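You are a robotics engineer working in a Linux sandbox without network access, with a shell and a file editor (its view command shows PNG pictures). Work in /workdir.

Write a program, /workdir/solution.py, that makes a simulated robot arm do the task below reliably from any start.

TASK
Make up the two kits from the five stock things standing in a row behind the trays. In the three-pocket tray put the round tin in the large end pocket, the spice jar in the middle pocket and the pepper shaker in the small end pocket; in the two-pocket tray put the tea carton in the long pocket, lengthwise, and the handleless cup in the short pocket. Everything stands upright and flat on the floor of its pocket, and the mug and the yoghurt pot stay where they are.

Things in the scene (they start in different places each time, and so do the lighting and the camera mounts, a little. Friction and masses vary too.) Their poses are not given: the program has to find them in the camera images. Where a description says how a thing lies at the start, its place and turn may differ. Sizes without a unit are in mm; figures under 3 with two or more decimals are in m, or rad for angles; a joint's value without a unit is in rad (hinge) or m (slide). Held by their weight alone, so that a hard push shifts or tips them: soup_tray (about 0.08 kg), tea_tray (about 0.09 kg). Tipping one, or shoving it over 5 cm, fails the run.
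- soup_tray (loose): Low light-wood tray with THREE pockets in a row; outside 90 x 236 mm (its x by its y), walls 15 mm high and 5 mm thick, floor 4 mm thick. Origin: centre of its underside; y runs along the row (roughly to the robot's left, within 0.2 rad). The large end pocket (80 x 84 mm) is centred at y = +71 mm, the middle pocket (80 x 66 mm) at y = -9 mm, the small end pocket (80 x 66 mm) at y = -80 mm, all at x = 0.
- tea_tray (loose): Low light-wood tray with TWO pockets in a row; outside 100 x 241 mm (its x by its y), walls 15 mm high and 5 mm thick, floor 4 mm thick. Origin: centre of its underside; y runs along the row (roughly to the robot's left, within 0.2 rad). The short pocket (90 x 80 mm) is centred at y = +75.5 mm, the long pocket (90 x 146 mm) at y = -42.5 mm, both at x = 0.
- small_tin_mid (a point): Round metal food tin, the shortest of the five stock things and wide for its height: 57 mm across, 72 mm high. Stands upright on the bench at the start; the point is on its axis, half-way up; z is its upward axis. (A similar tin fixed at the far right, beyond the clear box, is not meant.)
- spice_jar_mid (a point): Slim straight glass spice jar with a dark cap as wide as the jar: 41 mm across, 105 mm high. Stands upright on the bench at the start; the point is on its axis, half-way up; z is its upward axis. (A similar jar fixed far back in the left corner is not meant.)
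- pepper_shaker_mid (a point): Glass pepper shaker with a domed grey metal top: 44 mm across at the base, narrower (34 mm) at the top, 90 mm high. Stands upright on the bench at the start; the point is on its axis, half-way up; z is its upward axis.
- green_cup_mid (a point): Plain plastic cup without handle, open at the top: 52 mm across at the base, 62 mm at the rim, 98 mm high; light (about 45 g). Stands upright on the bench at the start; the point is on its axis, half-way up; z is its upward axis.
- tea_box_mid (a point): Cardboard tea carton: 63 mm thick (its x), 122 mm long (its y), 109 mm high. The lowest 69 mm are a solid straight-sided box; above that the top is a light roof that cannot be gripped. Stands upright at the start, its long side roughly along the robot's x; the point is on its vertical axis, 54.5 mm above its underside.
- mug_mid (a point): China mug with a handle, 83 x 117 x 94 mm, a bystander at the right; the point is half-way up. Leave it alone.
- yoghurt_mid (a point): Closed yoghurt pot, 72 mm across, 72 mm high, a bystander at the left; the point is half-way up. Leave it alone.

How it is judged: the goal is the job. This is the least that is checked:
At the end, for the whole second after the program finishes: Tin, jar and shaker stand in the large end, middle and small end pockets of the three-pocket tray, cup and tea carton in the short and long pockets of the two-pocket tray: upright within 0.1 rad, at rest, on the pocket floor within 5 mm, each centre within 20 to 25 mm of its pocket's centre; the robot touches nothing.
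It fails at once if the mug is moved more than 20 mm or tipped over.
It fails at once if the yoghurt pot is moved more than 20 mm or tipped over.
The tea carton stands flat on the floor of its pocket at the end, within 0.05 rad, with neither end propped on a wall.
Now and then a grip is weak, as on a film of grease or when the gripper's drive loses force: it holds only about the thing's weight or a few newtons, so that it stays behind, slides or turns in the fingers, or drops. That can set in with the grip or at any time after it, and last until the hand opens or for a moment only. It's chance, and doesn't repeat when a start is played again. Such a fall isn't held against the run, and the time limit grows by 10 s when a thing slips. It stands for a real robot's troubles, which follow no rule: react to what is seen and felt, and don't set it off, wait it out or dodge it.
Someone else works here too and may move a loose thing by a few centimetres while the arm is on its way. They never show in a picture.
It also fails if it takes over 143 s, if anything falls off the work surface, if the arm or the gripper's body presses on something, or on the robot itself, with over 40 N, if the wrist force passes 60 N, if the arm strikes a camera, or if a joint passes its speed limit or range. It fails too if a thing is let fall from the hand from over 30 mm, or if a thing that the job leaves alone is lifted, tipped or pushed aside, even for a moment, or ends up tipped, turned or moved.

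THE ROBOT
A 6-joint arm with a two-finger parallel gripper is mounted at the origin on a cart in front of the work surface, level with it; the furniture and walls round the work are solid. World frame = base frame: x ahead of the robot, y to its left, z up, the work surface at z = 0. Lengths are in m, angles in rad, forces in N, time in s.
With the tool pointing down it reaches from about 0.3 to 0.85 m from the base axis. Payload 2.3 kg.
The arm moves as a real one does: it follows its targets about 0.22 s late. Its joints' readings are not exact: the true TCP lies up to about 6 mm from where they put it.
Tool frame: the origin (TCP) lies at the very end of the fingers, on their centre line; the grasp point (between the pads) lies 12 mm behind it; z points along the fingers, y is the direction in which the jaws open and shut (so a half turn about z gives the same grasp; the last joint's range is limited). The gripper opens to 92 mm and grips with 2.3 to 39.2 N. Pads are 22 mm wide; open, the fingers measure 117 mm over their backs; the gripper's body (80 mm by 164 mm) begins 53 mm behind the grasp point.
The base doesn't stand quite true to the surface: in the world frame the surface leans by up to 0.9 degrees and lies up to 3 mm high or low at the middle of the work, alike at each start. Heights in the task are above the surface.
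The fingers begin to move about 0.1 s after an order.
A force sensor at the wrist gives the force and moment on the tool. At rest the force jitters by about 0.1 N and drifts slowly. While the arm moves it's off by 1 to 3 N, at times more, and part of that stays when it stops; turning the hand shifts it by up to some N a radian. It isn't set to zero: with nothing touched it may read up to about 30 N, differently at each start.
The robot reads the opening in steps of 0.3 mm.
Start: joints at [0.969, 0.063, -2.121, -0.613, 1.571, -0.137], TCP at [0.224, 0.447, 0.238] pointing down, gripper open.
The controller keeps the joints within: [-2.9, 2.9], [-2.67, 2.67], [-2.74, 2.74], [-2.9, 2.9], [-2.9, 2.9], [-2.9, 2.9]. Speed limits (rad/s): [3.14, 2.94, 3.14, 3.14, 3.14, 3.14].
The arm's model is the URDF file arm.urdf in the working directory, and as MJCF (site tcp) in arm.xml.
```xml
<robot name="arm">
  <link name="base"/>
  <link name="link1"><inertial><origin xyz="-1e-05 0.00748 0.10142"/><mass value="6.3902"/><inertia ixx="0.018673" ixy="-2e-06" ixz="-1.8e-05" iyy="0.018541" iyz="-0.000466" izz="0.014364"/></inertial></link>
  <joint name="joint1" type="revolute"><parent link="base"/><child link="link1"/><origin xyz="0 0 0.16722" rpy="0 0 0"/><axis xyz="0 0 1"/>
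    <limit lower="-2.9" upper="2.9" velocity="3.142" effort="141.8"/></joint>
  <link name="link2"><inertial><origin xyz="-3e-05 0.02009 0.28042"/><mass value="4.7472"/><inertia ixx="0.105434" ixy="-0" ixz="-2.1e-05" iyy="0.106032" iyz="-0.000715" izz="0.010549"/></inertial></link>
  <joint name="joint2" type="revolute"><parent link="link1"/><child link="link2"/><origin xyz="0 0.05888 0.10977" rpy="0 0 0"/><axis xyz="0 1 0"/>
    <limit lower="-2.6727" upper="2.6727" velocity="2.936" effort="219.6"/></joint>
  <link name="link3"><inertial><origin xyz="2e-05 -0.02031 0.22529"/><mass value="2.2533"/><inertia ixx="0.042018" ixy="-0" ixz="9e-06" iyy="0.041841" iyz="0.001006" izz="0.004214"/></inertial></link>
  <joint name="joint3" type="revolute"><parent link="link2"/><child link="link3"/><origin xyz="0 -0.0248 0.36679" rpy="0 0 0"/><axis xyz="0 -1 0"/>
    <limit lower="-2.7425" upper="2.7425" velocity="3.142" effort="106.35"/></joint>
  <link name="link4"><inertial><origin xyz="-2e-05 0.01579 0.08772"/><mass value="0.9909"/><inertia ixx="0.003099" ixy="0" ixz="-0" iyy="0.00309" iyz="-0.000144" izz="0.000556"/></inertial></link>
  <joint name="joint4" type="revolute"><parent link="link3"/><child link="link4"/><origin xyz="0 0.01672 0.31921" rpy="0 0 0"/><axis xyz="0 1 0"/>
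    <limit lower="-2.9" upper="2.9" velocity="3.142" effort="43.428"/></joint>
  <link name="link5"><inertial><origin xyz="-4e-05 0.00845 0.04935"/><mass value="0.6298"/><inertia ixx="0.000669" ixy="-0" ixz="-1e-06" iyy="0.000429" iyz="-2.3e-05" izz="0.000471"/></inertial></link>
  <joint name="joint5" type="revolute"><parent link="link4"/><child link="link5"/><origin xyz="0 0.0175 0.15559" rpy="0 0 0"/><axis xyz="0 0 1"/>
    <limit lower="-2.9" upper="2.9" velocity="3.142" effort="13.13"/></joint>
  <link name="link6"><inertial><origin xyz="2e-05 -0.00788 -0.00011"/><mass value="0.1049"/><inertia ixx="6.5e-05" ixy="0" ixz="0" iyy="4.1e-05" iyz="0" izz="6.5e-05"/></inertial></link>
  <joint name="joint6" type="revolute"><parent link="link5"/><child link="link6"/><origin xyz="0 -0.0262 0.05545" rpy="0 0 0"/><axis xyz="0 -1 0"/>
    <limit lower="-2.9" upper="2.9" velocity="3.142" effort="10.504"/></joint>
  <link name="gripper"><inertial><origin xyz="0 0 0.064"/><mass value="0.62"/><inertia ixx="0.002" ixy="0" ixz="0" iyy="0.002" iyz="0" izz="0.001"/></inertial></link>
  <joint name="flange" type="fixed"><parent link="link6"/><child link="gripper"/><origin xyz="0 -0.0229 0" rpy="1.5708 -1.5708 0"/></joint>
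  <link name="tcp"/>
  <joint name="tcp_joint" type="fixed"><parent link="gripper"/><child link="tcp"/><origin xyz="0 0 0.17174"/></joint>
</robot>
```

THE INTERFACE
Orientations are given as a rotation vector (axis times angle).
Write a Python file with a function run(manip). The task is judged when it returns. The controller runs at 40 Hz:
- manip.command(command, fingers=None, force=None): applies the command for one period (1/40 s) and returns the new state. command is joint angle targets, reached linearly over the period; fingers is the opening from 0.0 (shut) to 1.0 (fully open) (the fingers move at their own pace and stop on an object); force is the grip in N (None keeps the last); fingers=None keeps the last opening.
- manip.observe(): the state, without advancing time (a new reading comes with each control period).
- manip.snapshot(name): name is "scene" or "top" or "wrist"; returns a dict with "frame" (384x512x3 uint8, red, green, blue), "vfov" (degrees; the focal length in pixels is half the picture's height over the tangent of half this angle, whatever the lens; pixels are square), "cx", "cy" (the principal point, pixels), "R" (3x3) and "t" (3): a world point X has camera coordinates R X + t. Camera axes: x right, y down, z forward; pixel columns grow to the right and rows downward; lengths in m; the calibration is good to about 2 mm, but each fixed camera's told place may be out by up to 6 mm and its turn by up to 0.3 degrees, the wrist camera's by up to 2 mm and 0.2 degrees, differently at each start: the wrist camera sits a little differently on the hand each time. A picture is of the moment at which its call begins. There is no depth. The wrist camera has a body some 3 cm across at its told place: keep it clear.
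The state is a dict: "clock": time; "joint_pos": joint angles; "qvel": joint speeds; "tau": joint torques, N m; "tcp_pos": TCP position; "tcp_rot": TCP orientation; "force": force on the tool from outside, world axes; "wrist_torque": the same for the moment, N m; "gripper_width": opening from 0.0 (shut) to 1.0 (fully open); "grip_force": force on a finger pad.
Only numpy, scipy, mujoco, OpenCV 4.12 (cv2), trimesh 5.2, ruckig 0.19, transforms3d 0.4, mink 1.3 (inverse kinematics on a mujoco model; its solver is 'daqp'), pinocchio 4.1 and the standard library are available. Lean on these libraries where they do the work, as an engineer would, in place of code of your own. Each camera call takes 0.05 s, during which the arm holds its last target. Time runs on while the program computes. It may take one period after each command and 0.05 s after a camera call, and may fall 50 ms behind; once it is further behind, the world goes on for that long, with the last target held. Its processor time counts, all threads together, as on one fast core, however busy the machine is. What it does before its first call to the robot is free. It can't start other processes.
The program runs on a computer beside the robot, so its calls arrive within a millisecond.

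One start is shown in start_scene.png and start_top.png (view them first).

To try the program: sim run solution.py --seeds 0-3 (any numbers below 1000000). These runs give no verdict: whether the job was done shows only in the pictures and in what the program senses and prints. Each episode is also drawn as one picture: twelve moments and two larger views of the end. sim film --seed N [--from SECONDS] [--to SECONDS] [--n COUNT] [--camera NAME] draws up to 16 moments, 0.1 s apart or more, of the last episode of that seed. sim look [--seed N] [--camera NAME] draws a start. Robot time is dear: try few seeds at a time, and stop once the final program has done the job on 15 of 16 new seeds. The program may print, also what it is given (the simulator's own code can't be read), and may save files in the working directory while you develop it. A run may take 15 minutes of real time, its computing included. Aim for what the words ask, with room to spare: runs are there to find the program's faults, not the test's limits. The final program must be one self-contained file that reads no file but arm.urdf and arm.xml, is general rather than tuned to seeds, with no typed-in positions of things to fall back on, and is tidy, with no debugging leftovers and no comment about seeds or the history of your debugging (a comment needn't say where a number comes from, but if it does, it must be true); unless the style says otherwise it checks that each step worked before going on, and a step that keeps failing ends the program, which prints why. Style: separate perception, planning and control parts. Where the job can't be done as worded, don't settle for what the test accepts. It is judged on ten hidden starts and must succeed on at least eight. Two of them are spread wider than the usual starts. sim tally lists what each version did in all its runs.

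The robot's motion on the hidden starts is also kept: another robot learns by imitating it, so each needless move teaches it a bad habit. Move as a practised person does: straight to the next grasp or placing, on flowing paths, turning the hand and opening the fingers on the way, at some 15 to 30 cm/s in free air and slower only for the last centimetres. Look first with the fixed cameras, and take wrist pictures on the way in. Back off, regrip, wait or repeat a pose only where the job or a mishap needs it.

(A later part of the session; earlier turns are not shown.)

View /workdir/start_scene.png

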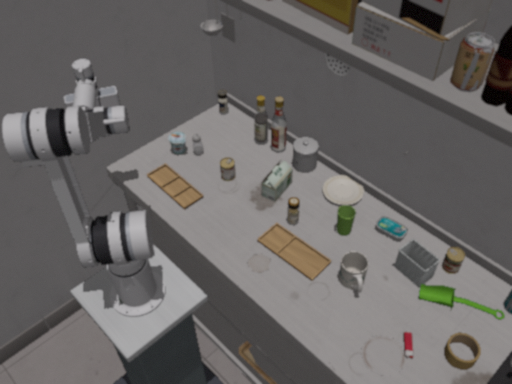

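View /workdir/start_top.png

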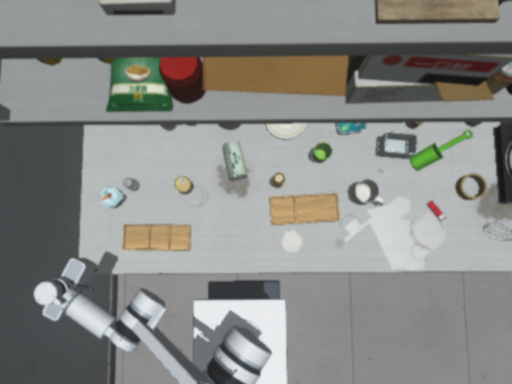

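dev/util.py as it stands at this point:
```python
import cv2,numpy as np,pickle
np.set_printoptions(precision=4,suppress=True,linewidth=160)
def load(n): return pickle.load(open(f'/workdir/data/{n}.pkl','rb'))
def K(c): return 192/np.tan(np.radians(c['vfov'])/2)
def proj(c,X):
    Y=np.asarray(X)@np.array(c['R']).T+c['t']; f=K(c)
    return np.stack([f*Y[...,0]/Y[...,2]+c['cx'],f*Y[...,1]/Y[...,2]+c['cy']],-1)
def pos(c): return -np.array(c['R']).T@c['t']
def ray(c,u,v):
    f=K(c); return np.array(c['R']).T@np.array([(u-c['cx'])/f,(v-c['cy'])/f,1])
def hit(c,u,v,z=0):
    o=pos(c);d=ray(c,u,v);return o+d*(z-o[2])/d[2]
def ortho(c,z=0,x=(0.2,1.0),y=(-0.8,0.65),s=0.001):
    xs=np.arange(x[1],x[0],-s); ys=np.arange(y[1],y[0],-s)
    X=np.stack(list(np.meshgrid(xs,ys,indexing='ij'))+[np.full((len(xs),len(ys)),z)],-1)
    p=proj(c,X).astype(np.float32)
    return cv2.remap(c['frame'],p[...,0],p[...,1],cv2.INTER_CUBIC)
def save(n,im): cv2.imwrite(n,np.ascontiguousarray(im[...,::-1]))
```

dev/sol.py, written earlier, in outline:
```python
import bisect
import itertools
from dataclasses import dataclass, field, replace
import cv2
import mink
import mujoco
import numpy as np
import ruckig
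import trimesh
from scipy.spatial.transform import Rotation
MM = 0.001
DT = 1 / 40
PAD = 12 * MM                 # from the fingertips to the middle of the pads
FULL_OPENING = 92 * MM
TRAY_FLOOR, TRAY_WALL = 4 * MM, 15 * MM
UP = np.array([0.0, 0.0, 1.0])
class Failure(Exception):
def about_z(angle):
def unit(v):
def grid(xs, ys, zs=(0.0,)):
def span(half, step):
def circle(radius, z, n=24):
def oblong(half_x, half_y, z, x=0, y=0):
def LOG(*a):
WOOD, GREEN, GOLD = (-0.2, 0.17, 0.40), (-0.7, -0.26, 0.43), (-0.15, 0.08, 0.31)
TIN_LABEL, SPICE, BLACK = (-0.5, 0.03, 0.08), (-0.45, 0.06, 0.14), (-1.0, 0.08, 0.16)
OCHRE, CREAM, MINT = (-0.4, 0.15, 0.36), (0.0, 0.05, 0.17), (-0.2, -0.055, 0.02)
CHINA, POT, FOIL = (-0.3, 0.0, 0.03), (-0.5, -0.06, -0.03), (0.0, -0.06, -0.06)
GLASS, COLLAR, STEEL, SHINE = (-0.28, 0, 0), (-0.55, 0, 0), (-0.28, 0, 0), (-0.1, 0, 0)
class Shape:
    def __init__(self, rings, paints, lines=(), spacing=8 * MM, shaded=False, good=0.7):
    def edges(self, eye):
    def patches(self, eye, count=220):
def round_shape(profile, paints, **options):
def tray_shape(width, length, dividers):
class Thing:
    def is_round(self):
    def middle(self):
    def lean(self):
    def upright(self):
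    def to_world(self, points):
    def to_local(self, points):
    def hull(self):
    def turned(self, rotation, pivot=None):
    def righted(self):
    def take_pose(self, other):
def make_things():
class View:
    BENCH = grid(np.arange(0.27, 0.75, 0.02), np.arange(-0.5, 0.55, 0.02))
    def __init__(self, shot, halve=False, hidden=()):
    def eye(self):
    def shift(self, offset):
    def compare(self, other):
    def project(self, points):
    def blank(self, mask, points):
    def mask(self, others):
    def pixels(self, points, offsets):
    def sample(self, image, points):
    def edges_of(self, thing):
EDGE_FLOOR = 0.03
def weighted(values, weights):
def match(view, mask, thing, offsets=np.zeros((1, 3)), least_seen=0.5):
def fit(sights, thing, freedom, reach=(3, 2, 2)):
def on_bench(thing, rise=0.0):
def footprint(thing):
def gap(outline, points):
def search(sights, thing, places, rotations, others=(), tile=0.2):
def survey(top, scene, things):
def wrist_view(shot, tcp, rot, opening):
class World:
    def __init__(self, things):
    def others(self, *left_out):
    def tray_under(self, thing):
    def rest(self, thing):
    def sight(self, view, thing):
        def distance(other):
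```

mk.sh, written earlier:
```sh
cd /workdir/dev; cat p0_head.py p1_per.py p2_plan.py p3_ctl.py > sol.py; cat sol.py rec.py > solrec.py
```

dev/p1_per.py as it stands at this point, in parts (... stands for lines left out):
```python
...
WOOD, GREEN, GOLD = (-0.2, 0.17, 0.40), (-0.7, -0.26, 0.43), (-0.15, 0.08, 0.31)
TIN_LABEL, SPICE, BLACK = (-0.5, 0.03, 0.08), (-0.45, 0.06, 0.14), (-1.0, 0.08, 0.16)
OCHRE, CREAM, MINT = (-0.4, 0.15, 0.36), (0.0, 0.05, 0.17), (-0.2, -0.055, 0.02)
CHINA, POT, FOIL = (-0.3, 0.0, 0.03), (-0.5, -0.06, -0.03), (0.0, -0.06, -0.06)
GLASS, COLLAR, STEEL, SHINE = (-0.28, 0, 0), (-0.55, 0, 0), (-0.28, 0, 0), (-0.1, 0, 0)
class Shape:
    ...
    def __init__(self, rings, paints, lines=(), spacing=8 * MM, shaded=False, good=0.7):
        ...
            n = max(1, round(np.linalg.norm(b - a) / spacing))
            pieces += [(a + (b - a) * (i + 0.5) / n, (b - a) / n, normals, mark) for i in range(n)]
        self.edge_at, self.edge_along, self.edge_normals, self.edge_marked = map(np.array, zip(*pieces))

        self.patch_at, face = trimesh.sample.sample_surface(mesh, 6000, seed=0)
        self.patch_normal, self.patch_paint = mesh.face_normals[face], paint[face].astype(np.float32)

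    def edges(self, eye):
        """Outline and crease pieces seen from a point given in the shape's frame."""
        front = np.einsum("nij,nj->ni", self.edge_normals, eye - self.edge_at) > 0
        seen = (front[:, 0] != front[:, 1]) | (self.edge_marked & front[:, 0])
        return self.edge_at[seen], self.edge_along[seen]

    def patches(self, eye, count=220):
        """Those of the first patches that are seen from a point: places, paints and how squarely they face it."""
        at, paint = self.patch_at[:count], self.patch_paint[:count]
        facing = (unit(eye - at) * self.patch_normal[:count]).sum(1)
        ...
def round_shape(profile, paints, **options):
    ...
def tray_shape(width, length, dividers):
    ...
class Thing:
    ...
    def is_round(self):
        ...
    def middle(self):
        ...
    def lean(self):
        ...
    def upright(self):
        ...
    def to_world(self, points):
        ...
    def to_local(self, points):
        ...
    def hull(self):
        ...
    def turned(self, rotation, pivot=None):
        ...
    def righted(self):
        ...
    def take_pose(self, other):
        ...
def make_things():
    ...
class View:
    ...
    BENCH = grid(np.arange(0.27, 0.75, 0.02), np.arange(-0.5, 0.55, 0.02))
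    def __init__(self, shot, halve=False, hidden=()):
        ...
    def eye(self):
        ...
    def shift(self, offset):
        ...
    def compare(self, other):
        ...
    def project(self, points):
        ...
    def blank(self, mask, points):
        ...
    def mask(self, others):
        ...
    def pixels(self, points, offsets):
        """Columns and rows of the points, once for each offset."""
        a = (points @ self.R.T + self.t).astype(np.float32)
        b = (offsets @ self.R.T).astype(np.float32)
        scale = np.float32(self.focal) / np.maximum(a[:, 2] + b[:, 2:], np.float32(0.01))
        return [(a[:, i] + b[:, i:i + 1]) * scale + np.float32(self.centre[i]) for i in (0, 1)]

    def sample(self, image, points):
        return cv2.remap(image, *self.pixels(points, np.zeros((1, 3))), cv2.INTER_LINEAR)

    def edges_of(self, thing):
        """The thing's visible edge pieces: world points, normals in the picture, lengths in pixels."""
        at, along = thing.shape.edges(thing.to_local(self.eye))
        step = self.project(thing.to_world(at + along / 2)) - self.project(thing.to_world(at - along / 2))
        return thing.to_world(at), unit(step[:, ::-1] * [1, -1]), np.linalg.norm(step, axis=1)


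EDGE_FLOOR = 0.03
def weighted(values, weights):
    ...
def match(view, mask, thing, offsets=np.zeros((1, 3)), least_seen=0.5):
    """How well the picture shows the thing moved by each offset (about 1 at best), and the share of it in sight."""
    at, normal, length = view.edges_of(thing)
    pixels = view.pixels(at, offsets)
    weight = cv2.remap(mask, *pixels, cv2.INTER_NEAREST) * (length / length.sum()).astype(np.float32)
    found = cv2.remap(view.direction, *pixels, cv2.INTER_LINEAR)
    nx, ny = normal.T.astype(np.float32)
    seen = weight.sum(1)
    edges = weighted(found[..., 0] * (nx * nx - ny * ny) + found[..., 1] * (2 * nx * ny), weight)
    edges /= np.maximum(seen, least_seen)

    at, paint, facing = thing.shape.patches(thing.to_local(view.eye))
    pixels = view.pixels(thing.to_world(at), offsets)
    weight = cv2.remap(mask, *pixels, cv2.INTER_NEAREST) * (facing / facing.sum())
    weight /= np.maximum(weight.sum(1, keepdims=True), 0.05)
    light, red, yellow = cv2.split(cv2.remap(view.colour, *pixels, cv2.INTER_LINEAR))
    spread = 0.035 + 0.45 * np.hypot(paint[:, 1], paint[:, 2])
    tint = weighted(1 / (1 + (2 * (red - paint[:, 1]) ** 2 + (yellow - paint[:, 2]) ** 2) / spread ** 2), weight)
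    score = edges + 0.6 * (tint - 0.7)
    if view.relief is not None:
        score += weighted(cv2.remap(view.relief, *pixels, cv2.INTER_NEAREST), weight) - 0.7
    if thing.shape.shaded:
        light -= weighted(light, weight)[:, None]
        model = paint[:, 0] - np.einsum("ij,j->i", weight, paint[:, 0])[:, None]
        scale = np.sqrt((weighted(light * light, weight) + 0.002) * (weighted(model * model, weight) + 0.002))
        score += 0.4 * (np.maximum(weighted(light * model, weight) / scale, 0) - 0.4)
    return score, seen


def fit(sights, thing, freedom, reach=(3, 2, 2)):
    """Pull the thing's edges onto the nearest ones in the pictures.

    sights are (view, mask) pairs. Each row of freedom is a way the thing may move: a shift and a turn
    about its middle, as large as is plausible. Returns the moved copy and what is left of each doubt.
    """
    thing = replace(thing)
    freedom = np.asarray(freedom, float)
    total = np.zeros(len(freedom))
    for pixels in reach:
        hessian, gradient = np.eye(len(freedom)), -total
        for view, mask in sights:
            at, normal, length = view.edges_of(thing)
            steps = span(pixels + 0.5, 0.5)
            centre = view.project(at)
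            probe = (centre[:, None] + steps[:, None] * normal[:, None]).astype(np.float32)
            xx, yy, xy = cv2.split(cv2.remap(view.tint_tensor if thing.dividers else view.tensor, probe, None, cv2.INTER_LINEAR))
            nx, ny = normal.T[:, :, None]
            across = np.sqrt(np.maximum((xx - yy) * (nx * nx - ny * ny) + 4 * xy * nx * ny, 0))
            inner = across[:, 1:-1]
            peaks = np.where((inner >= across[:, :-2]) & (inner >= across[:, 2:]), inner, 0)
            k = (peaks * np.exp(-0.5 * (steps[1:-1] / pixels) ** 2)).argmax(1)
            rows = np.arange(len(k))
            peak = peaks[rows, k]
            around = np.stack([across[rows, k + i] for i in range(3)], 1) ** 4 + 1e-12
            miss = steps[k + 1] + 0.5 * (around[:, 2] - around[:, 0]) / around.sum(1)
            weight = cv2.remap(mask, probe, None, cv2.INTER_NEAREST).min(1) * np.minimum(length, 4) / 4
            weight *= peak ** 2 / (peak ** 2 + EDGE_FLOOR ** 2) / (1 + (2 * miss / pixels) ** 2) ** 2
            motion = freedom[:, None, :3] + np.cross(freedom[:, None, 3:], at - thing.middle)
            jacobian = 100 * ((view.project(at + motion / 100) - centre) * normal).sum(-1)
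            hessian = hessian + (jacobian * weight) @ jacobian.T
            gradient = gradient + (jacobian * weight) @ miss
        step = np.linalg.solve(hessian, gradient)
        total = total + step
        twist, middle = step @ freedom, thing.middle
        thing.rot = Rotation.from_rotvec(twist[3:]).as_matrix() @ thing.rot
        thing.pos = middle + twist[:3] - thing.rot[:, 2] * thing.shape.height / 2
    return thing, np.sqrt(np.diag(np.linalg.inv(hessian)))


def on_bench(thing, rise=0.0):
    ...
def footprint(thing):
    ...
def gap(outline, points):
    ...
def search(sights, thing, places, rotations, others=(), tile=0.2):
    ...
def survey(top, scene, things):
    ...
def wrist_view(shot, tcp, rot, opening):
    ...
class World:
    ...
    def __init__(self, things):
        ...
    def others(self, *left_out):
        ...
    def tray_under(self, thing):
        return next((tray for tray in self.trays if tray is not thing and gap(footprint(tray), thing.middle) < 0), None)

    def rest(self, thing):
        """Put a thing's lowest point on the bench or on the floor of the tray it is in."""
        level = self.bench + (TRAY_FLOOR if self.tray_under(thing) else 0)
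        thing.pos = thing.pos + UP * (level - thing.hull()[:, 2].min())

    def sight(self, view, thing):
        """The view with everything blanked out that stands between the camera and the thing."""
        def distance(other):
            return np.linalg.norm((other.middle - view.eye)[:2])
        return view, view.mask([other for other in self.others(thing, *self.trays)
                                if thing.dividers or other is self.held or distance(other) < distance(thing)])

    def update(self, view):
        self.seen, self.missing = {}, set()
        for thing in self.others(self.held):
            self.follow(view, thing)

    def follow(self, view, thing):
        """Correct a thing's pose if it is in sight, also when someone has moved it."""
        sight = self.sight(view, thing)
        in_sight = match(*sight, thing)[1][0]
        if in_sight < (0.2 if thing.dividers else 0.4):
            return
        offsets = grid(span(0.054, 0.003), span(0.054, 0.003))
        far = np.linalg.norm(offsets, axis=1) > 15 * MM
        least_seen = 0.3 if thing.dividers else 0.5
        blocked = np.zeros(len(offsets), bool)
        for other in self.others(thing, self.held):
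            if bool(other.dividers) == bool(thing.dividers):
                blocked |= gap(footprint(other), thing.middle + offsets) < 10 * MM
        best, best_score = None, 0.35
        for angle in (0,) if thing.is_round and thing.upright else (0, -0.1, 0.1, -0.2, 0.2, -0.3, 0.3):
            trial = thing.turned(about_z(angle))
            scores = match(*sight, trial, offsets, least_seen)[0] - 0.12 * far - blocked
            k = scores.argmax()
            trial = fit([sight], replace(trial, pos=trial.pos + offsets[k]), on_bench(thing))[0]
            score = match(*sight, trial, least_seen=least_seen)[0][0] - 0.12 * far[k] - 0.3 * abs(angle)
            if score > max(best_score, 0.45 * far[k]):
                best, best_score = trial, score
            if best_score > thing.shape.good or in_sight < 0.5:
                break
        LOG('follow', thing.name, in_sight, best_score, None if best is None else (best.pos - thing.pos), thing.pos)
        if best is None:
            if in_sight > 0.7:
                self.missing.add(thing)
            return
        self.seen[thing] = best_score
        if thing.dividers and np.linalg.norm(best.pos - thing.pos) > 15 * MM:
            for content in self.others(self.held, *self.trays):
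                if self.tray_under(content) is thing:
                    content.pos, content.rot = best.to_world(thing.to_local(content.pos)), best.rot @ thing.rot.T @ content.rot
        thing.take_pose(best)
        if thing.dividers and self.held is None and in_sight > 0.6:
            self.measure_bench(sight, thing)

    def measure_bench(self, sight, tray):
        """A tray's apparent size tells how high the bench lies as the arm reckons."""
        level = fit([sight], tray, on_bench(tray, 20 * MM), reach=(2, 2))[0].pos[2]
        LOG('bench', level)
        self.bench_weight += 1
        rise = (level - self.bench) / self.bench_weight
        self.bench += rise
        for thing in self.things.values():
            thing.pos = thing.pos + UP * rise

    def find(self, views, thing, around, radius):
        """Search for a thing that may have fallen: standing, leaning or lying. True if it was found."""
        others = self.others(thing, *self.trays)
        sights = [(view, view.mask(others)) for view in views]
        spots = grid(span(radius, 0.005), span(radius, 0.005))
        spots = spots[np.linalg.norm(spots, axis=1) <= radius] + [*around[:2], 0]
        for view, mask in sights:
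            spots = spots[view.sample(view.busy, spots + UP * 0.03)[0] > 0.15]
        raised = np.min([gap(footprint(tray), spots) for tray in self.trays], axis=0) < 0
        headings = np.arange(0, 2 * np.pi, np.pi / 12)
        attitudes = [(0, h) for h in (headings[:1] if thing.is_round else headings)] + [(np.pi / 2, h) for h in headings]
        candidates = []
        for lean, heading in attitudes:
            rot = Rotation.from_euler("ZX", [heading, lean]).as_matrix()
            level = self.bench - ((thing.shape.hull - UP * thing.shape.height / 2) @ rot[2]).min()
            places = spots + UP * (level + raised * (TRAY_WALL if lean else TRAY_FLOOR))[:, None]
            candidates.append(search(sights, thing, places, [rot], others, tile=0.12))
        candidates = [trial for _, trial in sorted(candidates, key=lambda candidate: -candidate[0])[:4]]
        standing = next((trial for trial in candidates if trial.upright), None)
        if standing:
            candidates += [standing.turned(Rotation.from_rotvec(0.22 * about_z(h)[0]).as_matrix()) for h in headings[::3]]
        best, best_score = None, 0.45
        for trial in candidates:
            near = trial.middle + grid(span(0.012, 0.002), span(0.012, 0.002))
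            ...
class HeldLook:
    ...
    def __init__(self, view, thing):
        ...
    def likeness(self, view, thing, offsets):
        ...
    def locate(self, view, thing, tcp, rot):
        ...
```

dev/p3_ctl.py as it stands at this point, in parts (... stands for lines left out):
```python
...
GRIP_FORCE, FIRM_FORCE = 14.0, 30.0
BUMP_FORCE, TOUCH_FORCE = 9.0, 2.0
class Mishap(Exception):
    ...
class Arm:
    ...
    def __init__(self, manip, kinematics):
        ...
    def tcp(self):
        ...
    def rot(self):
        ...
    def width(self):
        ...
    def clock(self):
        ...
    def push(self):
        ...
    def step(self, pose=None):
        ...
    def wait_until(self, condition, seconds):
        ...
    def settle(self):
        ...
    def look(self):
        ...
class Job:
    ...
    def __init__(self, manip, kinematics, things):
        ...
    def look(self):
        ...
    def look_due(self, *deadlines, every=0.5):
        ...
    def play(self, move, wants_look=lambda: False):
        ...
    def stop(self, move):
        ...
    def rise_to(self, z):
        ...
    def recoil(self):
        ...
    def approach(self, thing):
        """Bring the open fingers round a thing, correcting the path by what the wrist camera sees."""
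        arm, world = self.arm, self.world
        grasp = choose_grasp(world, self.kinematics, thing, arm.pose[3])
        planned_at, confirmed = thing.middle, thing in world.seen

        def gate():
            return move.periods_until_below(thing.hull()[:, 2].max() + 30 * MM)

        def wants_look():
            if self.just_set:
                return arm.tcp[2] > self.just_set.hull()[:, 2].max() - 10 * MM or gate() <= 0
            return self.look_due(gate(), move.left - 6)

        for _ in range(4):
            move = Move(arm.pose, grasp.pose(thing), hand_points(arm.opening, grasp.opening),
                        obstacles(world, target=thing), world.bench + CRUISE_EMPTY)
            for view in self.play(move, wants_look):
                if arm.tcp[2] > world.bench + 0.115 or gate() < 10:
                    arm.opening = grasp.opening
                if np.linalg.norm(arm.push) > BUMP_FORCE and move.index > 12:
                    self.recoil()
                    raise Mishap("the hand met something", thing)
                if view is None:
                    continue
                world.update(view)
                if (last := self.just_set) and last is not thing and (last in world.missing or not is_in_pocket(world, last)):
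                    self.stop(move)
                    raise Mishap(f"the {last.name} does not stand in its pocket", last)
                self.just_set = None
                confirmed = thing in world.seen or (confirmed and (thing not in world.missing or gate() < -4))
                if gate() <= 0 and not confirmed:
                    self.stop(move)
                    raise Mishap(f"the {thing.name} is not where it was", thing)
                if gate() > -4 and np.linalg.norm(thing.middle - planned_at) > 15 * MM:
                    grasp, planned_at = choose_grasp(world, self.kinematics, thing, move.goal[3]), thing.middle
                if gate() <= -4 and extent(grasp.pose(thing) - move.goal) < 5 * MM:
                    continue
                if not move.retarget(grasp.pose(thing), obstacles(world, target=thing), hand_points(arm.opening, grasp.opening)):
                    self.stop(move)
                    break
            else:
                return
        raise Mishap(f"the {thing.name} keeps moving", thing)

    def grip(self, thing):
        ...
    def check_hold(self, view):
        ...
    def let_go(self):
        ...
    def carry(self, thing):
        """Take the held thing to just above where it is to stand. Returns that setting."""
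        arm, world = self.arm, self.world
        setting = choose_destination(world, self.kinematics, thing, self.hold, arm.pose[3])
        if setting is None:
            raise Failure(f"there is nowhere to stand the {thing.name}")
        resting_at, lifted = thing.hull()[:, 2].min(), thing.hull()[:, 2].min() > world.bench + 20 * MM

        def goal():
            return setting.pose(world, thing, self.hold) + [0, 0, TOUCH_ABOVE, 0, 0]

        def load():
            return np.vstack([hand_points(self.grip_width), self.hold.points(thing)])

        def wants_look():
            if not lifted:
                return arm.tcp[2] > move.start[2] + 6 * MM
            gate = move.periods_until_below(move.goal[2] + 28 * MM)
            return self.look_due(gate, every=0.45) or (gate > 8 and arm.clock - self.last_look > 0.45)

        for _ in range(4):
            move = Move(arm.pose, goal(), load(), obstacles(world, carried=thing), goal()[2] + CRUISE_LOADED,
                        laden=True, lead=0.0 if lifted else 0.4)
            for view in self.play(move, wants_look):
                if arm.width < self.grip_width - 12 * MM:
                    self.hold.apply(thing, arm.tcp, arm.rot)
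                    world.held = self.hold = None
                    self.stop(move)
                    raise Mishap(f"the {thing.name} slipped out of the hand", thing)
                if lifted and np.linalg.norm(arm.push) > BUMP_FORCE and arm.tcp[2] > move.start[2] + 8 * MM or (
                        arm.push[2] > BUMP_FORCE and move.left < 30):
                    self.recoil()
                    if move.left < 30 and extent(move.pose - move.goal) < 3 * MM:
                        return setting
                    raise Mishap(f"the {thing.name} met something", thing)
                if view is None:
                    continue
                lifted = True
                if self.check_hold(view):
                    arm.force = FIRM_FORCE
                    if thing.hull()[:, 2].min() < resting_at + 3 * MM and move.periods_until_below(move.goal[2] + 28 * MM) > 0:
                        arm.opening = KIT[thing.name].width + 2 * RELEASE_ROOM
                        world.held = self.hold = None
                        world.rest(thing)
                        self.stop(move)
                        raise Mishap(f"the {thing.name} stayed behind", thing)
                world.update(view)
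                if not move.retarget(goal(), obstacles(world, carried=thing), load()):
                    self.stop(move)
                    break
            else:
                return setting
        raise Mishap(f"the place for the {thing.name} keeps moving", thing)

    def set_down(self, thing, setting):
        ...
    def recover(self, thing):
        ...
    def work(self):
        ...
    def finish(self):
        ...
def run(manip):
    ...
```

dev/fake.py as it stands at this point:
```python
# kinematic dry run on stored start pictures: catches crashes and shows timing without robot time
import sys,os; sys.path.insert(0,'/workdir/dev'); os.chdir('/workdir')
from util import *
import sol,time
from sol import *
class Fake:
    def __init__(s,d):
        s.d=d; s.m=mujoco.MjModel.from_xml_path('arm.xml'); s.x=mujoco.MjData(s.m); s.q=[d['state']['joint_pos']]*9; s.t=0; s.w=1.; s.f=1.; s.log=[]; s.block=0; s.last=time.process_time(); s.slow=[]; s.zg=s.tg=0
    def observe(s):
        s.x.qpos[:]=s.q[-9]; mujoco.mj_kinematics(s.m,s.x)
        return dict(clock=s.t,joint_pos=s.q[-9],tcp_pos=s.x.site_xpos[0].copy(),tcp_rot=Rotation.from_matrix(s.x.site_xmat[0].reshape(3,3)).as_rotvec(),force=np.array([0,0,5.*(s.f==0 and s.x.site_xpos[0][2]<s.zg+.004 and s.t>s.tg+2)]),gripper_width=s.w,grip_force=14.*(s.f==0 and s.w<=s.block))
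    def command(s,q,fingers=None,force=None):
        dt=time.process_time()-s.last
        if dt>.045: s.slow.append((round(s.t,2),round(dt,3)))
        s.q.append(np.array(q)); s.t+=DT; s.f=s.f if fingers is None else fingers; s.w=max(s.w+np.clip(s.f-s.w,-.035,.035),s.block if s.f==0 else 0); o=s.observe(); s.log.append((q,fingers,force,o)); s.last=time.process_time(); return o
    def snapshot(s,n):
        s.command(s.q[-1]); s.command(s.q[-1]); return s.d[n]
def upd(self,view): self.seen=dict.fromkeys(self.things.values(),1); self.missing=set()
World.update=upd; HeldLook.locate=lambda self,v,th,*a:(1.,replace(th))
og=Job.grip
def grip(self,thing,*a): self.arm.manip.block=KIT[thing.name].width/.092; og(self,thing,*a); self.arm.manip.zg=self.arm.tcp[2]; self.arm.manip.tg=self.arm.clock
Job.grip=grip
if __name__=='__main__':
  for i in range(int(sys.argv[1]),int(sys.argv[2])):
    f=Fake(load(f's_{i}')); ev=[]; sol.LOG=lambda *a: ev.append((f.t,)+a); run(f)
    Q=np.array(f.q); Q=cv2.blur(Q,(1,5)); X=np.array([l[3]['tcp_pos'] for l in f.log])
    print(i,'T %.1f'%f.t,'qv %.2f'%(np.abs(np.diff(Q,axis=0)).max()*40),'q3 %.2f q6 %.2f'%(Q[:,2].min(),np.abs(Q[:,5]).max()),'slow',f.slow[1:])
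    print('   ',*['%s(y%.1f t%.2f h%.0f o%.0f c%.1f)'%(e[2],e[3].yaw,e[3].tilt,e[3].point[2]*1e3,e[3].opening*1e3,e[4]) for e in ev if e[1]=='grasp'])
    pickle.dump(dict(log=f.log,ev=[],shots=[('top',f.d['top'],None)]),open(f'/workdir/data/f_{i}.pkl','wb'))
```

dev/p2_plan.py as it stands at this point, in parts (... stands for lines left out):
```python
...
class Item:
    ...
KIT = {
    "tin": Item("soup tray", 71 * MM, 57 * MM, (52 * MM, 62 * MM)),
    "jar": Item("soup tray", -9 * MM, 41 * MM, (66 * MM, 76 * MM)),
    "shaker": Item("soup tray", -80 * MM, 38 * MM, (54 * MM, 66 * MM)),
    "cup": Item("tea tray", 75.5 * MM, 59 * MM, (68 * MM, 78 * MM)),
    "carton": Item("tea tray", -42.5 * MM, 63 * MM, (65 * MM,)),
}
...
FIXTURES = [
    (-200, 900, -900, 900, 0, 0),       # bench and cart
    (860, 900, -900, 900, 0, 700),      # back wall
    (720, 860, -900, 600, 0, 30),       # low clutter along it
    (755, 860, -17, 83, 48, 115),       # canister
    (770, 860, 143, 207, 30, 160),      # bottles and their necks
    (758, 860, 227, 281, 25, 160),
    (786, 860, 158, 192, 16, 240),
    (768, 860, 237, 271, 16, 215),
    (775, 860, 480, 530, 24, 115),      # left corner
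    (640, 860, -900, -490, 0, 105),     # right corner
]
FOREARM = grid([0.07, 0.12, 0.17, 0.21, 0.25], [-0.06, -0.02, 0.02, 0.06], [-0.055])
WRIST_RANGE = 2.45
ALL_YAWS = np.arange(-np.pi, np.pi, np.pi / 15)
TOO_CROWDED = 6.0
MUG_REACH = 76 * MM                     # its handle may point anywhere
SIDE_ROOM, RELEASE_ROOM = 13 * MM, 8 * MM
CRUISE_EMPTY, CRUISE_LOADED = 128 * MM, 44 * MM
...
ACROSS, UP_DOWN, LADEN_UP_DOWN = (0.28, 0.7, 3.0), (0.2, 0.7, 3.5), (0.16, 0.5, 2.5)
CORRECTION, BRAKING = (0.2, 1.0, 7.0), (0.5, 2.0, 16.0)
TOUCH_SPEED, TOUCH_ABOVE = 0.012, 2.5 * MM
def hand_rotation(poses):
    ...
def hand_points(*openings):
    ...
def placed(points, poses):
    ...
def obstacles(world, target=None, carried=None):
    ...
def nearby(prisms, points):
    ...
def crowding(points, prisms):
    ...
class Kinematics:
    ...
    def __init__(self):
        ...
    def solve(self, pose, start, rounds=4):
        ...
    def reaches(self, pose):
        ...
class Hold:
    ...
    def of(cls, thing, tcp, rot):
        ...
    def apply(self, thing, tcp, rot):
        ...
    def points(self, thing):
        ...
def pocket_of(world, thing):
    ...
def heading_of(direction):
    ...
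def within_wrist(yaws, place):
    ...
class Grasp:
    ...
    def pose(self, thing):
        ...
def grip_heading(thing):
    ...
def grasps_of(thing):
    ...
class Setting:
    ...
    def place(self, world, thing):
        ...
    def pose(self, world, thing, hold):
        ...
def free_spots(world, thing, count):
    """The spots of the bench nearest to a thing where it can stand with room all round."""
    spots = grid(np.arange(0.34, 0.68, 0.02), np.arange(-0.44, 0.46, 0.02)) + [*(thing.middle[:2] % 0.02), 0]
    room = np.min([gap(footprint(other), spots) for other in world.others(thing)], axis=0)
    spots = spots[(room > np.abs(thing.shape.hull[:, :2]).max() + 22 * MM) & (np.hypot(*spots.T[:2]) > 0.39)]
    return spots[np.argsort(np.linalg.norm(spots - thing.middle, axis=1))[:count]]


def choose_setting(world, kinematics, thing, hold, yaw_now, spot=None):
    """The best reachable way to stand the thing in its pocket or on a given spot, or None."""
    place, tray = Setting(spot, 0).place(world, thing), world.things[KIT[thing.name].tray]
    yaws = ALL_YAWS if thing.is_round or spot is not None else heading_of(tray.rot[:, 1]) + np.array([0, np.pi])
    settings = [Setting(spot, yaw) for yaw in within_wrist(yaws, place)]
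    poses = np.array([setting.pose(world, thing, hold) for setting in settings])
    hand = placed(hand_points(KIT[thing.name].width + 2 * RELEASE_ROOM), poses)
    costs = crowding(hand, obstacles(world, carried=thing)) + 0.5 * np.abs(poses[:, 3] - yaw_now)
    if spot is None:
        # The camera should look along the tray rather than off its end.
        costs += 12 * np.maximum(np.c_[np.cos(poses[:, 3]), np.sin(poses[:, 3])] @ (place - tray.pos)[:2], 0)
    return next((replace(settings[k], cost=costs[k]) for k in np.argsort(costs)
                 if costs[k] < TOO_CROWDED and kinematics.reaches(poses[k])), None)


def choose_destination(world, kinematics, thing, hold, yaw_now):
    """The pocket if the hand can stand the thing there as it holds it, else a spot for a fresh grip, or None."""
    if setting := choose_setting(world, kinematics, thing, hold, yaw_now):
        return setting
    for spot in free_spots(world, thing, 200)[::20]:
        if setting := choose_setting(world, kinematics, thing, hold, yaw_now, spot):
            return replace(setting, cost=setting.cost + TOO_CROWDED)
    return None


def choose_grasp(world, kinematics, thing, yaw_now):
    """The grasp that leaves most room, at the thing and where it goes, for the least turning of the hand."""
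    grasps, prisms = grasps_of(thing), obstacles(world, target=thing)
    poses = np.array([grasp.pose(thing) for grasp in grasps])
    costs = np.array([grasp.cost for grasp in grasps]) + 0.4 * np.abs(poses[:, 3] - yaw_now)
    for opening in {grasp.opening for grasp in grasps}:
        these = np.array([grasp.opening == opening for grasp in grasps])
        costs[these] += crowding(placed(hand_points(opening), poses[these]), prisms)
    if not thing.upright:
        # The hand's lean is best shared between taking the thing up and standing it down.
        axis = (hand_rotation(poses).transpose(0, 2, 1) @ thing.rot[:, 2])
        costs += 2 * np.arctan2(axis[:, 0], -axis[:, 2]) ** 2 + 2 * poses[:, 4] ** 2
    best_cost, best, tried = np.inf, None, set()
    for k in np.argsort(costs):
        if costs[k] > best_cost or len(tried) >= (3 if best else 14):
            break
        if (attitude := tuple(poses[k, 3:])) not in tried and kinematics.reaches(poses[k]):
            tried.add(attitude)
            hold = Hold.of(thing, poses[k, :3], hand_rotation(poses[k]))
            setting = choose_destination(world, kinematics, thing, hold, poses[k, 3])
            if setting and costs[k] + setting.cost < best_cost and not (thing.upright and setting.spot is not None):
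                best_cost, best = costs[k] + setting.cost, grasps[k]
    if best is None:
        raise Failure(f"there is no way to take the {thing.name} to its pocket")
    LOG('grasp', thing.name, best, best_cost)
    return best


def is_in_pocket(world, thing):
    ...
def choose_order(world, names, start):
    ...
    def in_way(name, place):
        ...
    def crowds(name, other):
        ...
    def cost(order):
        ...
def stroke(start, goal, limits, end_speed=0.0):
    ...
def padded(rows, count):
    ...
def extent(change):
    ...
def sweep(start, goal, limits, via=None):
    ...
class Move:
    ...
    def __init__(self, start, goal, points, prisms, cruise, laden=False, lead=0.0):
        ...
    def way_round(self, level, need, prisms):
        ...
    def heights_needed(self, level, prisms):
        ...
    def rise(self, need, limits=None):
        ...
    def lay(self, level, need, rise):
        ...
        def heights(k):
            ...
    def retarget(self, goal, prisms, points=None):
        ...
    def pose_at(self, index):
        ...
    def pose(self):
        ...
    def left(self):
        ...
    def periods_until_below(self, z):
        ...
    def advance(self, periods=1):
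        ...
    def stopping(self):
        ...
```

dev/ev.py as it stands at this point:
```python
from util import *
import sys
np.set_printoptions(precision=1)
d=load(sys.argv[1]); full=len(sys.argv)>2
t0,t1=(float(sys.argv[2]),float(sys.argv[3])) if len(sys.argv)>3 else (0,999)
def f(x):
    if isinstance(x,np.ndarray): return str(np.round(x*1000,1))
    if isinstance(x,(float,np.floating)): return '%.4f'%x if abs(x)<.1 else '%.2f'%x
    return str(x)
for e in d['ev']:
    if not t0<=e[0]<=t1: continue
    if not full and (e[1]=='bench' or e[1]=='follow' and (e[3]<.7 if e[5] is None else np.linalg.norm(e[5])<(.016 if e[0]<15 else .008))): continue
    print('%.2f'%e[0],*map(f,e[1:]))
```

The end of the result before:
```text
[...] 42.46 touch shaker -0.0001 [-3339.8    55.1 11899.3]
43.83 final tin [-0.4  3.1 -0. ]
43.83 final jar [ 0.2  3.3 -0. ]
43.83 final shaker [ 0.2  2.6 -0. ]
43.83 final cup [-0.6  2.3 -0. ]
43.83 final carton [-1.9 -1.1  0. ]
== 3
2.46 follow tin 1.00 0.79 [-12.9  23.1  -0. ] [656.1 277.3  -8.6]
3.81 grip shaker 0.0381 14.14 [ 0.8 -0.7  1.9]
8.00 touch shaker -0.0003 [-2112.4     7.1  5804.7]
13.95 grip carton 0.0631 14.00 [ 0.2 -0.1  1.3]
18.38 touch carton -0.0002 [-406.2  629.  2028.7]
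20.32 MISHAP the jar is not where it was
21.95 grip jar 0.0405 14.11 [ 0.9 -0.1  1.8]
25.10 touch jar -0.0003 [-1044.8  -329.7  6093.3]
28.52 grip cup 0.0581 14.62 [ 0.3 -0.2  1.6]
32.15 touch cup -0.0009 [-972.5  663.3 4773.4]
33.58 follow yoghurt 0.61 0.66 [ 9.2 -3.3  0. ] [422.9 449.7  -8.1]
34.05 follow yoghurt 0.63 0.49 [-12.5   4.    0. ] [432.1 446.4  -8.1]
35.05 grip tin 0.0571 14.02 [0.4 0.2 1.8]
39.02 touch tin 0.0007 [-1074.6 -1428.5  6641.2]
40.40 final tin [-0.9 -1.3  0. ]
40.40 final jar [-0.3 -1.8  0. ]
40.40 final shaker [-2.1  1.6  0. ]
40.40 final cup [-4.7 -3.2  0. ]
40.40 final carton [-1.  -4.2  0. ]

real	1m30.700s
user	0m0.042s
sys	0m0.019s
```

```bash
cd /workdir/dev; cat > ed.py <<'E'
class F:
    def __init__(s,n): s.n=n; s.s=open(n).read()
    def rep(s,a,b):
        assert a in s.s,a
        s.s=s.s.replace(a,b); return s
    def cut(s,a,b,new):
        i=s.s.index(a); j=s.s.index(b,i) if b else len(s.s); s.s=s.s[:i]+new+s.s[j:]; return s
    def save(s): open(s.n,'w').write(s.s)
E
python - <<'E'
from ed import F
f=F('p1_per.py')
f.cut("    def sight(self, view, thing):","    def measure_bench",'''    def sight(self, view, thing):
        """The view with everything blanked out that stands between the camera and the thing."""
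        def distance(other):
            return np.linalg.norm((other.middle - view.eye)[:2])
        return view, view.mask([other for other in self.others(thing) if thing.dividers or other is self.held
                                or (not other.dividers and distance(other) < distance(thing))])

    def update(self, view):
        """Correct the pose of everything in sight, also of what someone has moved."""
        self.seen, self.missing = {}, set()
        LOG('state', {t.name: (t.pos, t.rot) for t in self.things.values()}, self.held and self.held.name, self.bench)
        for thing in self.others(self.held, *self.trays):
            self.follow(view, thing)
        for tray in self.trays:
            self.follow_tray(view, tray)

    def follow(self, view, thing):
        sight = self.sight(view, thing)
        in_sight = match(*sight, thing)[1][0]
        if in_sight < 0.45:
            return
        offsets = grid(span(0.054, 0.003), span(0.054, 0.003))
        for other in self.others(thing, self.held, *self.trays):
            offsets = offsets[(gap(footprint(other), thing.middle + offsets) > 10 * MM) | ~offsets.any(axis=1)]
        far = np.linalg.norm(offsets, axis=1) > 15 * MM
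        best, best_score = None, 0.35
        for angle in (0,) if thing.is_round and thing.upright else (0, -0.1, 0.1, -0.2, 0.2, -0.3, 0.3):
            trial = thing.turned(about_z(angle))
            scores = match(*sight, trial, offsets, 0.9 * in_sight)[0] - 0.12 * far
            k = scores.argmax()
            trial = fit([sight], replace(trial, pos=trial.pos + offsets[k]), on_bench(thing))[0]
            score = match(*sight, trial, least_seen=0.9 * in_sight)[0][0] - 0.12 * far[k] - 0.3 * abs(angle)
            if score > max(best_score, 0.45 * far[k]):
                best, best_score = trial, score
            if best_score > thing.shape.good or in_sight < 0.6:
                break
        LOG('follow', thing.name, in_sight, best_score, None if best is None else (best.pos - thing.pos), thing.pos)
        if best:
            self.seen[thing] = best_score
            thing.take_pose(best)
        elif in_sight > 0.7:
            self.missing.add(thing)

    def follow_tray(self, view, tray):
        """Move a tray only as far as wood seen outside its outline, or bench seen inside it, demands."""
        sight = self.sight(view, tray)
        _, red, yellow = cv2.split(view.colour)
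        evidence = sight[1] * (np.clip(10 * (yellow - 0.12), 0, 1.4) * (red > 0.03) - 0.4)
        step, half = 2 * MM, tray.shape.hull[:, :2].max(0)
        xs, ys, shifts = span(half[0] + 0.06, step), span(half[1] + 0.06, step), span(0.056, step)
        plan, window = grid(xs, ys, [TRAY_WALL / 2]), tuple(2 * int(h / step) + 1 for h in half[::-1])
        cost = 0.005 + 0.5 * np.hypot(shifts[:, None], shifts)
        cost[len(shifts) // 2, len(shifts) // 2] = 0
        best, best_score = None, 0.08
        for angle in (0, -0.12, 0.12, -0.24, 0.24):
            trial = tray.turned(about_z(angle))
            cover = cv2.blur(view.sample(evidence, trial.to_world(plan)).reshape(len(xs), -1), window)
            i, j = (len(xs) - len(shifts)) // 2, (len(ys) - len(shifts)) // 2
            scores = cover[i:-i, j:-j] - cost - 0.1 * abs(angle)
            if scores.max() > best_score:
                i, j = np.unravel_index(scores.argmax(), scores.shape)
                best, best_score = replace(trial, pos=trial.to_world(np.array([shifts[i], shifts[j], 0]))), scores.max()
            if best is None:
                return
        best = fit([sight], best, on_bench(tray), reach=(4, 3, 2))[0]
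        score, in_sight = (value[0] for value in match(*sight, best, least_seen=0.1))
        LOG('follow', tray.name, in_sight, score, best.pos - tray.pos, tray.pos)
        if score < 0.5:
            return
        if np.linalg.norm(best.pos - tray.pos) > 12 * MM:
            for content in self.others(self.held, *self.trays):
                if content not in self.seen and self.tray_under(content) is tray:
                    content.pos, content.rot = best.to_world(tray.to_local(content.pos)), best.rot @ tray.rot.T @ content.rot
        self.seen[tray] = score
        tray.take_pose(best)
        if self.held is None and in_sight > 0.6:
            self.measure_bench(sight, tray)

''')
f.rep("""    def edges(self, eye):
        \"\"\"Outline and crease pieces seen from a point given in the shape's frame.\"\"\"
        front = np.einsum("nij,nj->ni", self.edge_normals, eye - self.edge_at) > 0
        seen = (front[:, 0] != front[:, 1]) | (self.edge_marked & front[:, 0])
""","""    def edges(self, eye, creases=True):
        \"\"\"Outline and crease pieces seen from a point given in the shape's frame.\"\"\"
        front = np.einsum("nij,nj->ni", self.edge_normals, eye - self.edge_at) > 0
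        seen = (front[:, 0] != front[:, 1]) | (self.edge_marked & front[:, 0] & creases)
""")
f.rep("def edges_of(self, thing):","def edges_of(self, thing, creases=True):").rep("at, along = thing.shape.edges(thing.to_local(self.eye))","at, along = thing.shape.edges(thing.to_local(self.eye), creases)")
f.rep("""            at, normal, length = view.edges_of(thing)
            steps""","""            at, normal, length = view.edges_of(thing, creases=not thing.dividers)
            steps""")
f.rep("""    def sample(self, image, points):
        return cv2.remap(image, *self.pixels(points, np.zeros((1, 3))), cv2.INTER_LINEAR)
""","""    def sample(self, image, points):
        return cv2.remap(image, *self.pixels(points, np.zeros((1, 3))), cv2.INTER_LINEAR)
""")
f.save()
f=F('p3_ctl.py')
f.cut("        grasp = choose_grasp(world, self.kinematics, thing, arm.pose[3])","    def grip(self",'''        grasp, planned_at = choose_grasp(world, self.kinematics, thing, arm.pose), thing.middle
        checked = thing in world.seen and extent(grasp.pose(thing) - arm.pose) < 30 * MM

        def above():
            return thing.hull()[:, 2].max() + 22 * MM

        def wants_look():
            gate = move.periods_until_below(above())
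            if self.just_set:
                return arm.tcp[2] > self.just_set.hull()[:, 2].max() - 10 * MM or gate <= 0
            return self.look_due(move.left - 6) if checked else self.look_due(0 if waiting else gate)

        for _ in range(4):
            waiting = False
            move = Move(arm.pose, grasp.pose(thing), hand_points(arm.opening, grasp.opening),
                        obstacles(world, target=thing), world.bench + CRUISE_EMPTY)
            for view in self.play(move, wants_look):
                if arm.tcp[2] > world.bench + 0.115 or move.periods_until_below(above()) < 10:
                    arm.opening = grasp.opening
                if np.linalg.norm(arm.push) > BUMP_FORCE and move.index > 12:
                    self.recoil()
                    raise Mishap("the hand met something", thing)
                if view is None:
                    continue
                world.update(view)
                if (last := self.just_set) and last is not thing and (last in world.missing or not is_in_pocket(world, last)):
                    self.stop(move)
                    raise Mishap(f"the {last.name} does not stand in its pocket", last)
                self.just_set = None
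                if checked and extent(grasp.pose(thing) - move.goal) < 5 * MM:
                    continue
                if not checked and np.linalg.norm(thing.middle - planned_at) > 15 * MM:
                    grasp, planned_at = choose_grasp(world, self.kinematics, thing, move.goal), thing.middle
                goal = grasp.pose(thing)
                # The hand goes down only on a fresh sight of the thing.
                if not checked and (waiting or move.periods_until_below(above()) < 4):
                    checked, waiting = thing in world.seen, thing not in world.seen
                    goal[2] = above() if waiting else goal[2]
                if not move.retarget(goal, obstacles(world, target=thing), hand_points(arm.opening, grasp.opening)):
                    self.stop(move)
                    break
            else:
                if not waiting:
                    return
                arm.settle()
                world.update(self.look())
                if not (checked := thing in world.seen):
                    raise Mishap(f"the {thing.name} is not where it was", thing)
        raise Mishap(f"the {thing.name} keeps moving", thing)

''')
f.save()
f=F('p2_plan.py')
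f.rep("def choose_grasp(world, kinematics, thing, yaw_now):","def choose_grasp(world, kinematics, thing, start):")
f.rep("""    costs = np.array([grasp.cost for grasp in grasps]) + 0.4 * np.abs(poses[:, 3] - yaw_now)
""","""    costs = np.array([grasp.cost for grasp in grasps]) + 0.4 * np.abs(poses[:, 3] - start[3]) + backing(poses, start)
""")
f.rep("def choose_setting(world, kinematics, thing, hold, yaw_now, spot=None):",'''def backing(poses, start):
    """A cost for arriving with the camera's side of the hand trailing, where it sees the goal last."""
    way = poses[:, :2] - start[:2]
    ahead = (way[:, 0] * np.cos(poses[:, 3]) + way[:, 1] * np.sin(poses[:, 3])) / (np.linalg.norm(way, axis=1) + 0.05)
    return 1.5 * np.maximum(-ahead - 0.35, 0)


def choose_setting(world, kinematics, thing, hold, start, spot=None):''')
f.rep("0.5 * np.abs(poses[:, 3] - yaw_now)","0.5 * np.abs(poses[:, 3] - start[3]) + backing(poses, start)")
f.rep("hold, yaw_now","hold, start").rep("thing, hold, poses[k, 3])","thing, hold, poses[k])")
f.save()
F('p3_ctl.py').rep("self.hold, arm.pose[3])","self.hold, arm.pose)").save()
F('ev.py').rep("    if not t0<=","    if e[1]=='state': continue\n    if not t0<=").save()
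E
sh mk.sh; export OPENBLAS_NUM_THREADS=1; python fake.py 0 2
cat > replay.py <<'E'
# replays the wrist pictures of a run through World.update
from util import *
import sol,sys,time
from sol import *
def wv(s): return wrist_view(s[1],s[2]['tcp_pos'],Rotation.from_rotvec(s[2]['tcp_rot']).as_matrix(),s[2]['gripper_width']*.092)
if __name__=='__main__':
  for name,T in [('r_0',36),('r_1',34),('r_2',26),('r_3',42)]:
    d=load(name); th=make_things(); survey(View(d['shots'][0][1]),View(d['shots'][1][1]),th); w=World(th); ev=[]; sol.LOG=lambda *a: ev.append(a)
    E=[e for e in d['ev'] if e[1] in('grip','touch')]; tr={t.name:[] for t in w.trays}; hold=None; tm=[]
    for s in d['shots'][2:]:
        c=s[2]['clock']; R=Rotation.from_rotvec(s[2]['tcp_rot']).as_matrix(); p=s[2]['tcp_pos']
        if c>T: break
        if w.held: hold.apply(w.held,p,R)
        while E and E[0][0]<=c+1e-6 and (E[0][1]=='grip' or E[0][0]<c-.1):
            e=E.pop(0)
            if e[1]=='grip': w.held=th[e[2]]; hold=Hold.of(w.held,p,R)
            elif w.held: w.held.take_pose(last); w.rest(w.held); w.held=None
        if w.held: last=replace(w.held)
        ev.clear(); t0=time.process_time(); w.update(wv(s)); tm.append(time.process_time()-t0)
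        for e in ev:
            if e[0]=='follow':
                if e[1] in tr and e[3]>.5: tr[e[1]].append((e[5]+e[4])[:2]*1e3)
                if e[4] is None and e[2]>.7 or e[4] is not None and np.linalg.norm(e[4])>.006: print('  %.2f'%c,e[1],'%.2f %.2f'%(e[2],e[3]),e[4] if e[4] is None else (e[4]*1e3).round(1))
    print(name,'ms',np.mean(tm),np.max(tm),[(k,len(v),np.std(v,0).round(1),np.ptp(v,axis=0).round(1)) for k,v in tr.items()],w.bench)
E
python replay.py
```

```text
Both kits are made up.
0 T 29.7 qv 1.16 q3 -2.67 q6 0.78 slow [(0.1, 0.543), (8.13, 0.114), (13.93, 0.051)]
    tin(y0.2 t0.00 h52 o83 c0.7) cup(y-0.0 t0.00 h68 o85 c0.2) carton(y-0.3 t0.00 h65 o89 c1.1) shaker(y-1.3 t0.00 h54 o64 c0.8) jar(y0.2 t0.00 h66 o67 c0.3)
Both kits are made up.
1 T 31.0 qv 1.56 q3 -2.67 q6 2.42 slow [(0.1, 0.571), (2.4, 0.137), (26.2, 0.149)]
    jar(y0.8 t0.00 h66 o67 c0.5) tin(y-0.0 t0.00 h52 o83 c0.6) cup(y-0.8 t0.00 h68 o85 c0.5) carton(y0.3 t0.00 h65 o89 c0.7) shaker(y1.7 t0.00 h54 o64 c0.9)
  1.27 yoghurt 0.72 0.58 [-6.4 -8.6  0. ]
  1.27 soup tray 0.84 0.86 [-7.6 -7.2  0. ]
  1.79 tin 1.00 1.07 [-2.6 -8.8 -0. ]
  2.32 jar 0.94 0.90 [-4.3 -8.1  0. ]
  2.32 carton 0.68 0.77 [-7.1 -6.5  0. ]
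  7.79 cup 0.65 1.12 [ 0.8 -6.2  0. ]
  10.78 tea tray 0.18 1.00 [-7.8 -7.8  0. ]
  11.78 soup tray 0.20 1.02 [2.5 8.5 0. ]
  14.82 shaker 0.50 0.97 [-7.1 -3.7  0. ]
  24.12 soup tray 0.20 1.10 [ 0.3 -6.9  0. ]
r_0 ms 0.017790015736842083 0.05097362900000002 [('tea tray', 19, array([1.9, 1.6]), array([6.4, 7.2])), ('soup tray', 25, array([1.5, 2.6]), array([ 5. , 14.4]))] -0.008484196821181594
  0.67 jar 0.54 0.83 [ -7.7 -10.2   0. ]
  0.67 yoghurt 0.96 0.67 [ -7.7 -11.7   0. ]
  0.67 tea tray 0.65 0.84 [-5.3 -9.9  0. ]
  1.72 carton 0.62 0.61 [ 0.3 -9.2  0. ]
  5.12 shaker 0.56 0.92 [ -5.4 -12.   -0. ]
  5.59 tin 1.00 1.18 [-3.8 -6.5 -0. ]
  6.14 cup 0.71 0.92 [ 0.5 -6.4 -0. ]
  6.14 soup tray 0.60 1.08 [-5.9 -5.6  0. ]
r_1 ms 0.019144633603174588 0.04316459700000008 [('tea tray', 34, array([0.8, 2. ]), array([4.3, 8.9])), ('soup tray', 18, array([1.8, 0.9]), array([5.6, 2.7]))] -0.008201222206501192
  1.18 yoghurt 0.75 0.77 [ -7.4 -12.6   0. ]
  1.18 soup tray 0.57 0.92 [ -6.8 -11.4   0. ]
  1.70 cup 0.52 0.93 [ -1.9 -14.8   0. ]
  1.70 carton 0.50 0.79 [ -9.  -14.8   0. ]
  2.23 tea tray 0.23 1.00 [ -7.2 -12.7   0. ]
  5.21 shaker 1.00 0.35 None
  5.71 shaker 0.85 0.48 [-9.7 -9.8  0. ]
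  6.21 jar 0.57 0.71 [ -9.7 -10.2   0. ]
  9.31 tin 0.60 0.49 [ 11.6 -13.4  -0. ]
r_2 ms 0.02119309708888897 0.05772765199999963 [('tea tray', 21, array([1.1, 2.5]), array([4.1, 8. ])), ('soup tray', 21, array([1.8, 1.2]), array([6.1, 5.3]))] -0.00802188150177472
  1.93 tin 1.00 1.16 [-7.5  1.5  0. ]
  1.93 shaker 1.00 1.09 [-8.   0.3  0. ]
  2.46 tin 1.00 0.79 [-9.1 20.7  0. ]
  5.92 jar 1.00 0.99 [-4.6  4.  -0. ]
  6.40 soup tray 0.28 1.03 [-8.2  4.1  0. ]
  9.45 carton 0.67 0.69 [-4.6  7.  -0. ]
  10.50 carton 0.60 0.59 [-11.9   3.    0. ]
  20.07 carton 0.94 0.61 [ 0.3 15.3  0. ]
  30.60 carton 0.54 0.51 [-5.5 -3.8 -0. ]
  33.58 yoghurt 0.62 0.64 [ 9.4 -2.5 -0. ]
  34.05 yoghurt 0.63 0.45 [-6.5  6.2  0. ]
  39.05 soup tray 0.31 1.00 [5.3 3.6 0. ]
r_3 ms 0.013876374791044756 0.02876492099999961 [('tea tray', 27, array([1.7, 1.8]), array([6.9, 7.1])), ('soup tray', 14, array([1.9, 1.9]), array([5.8, 7.2]))] -0.007678206842092759
```

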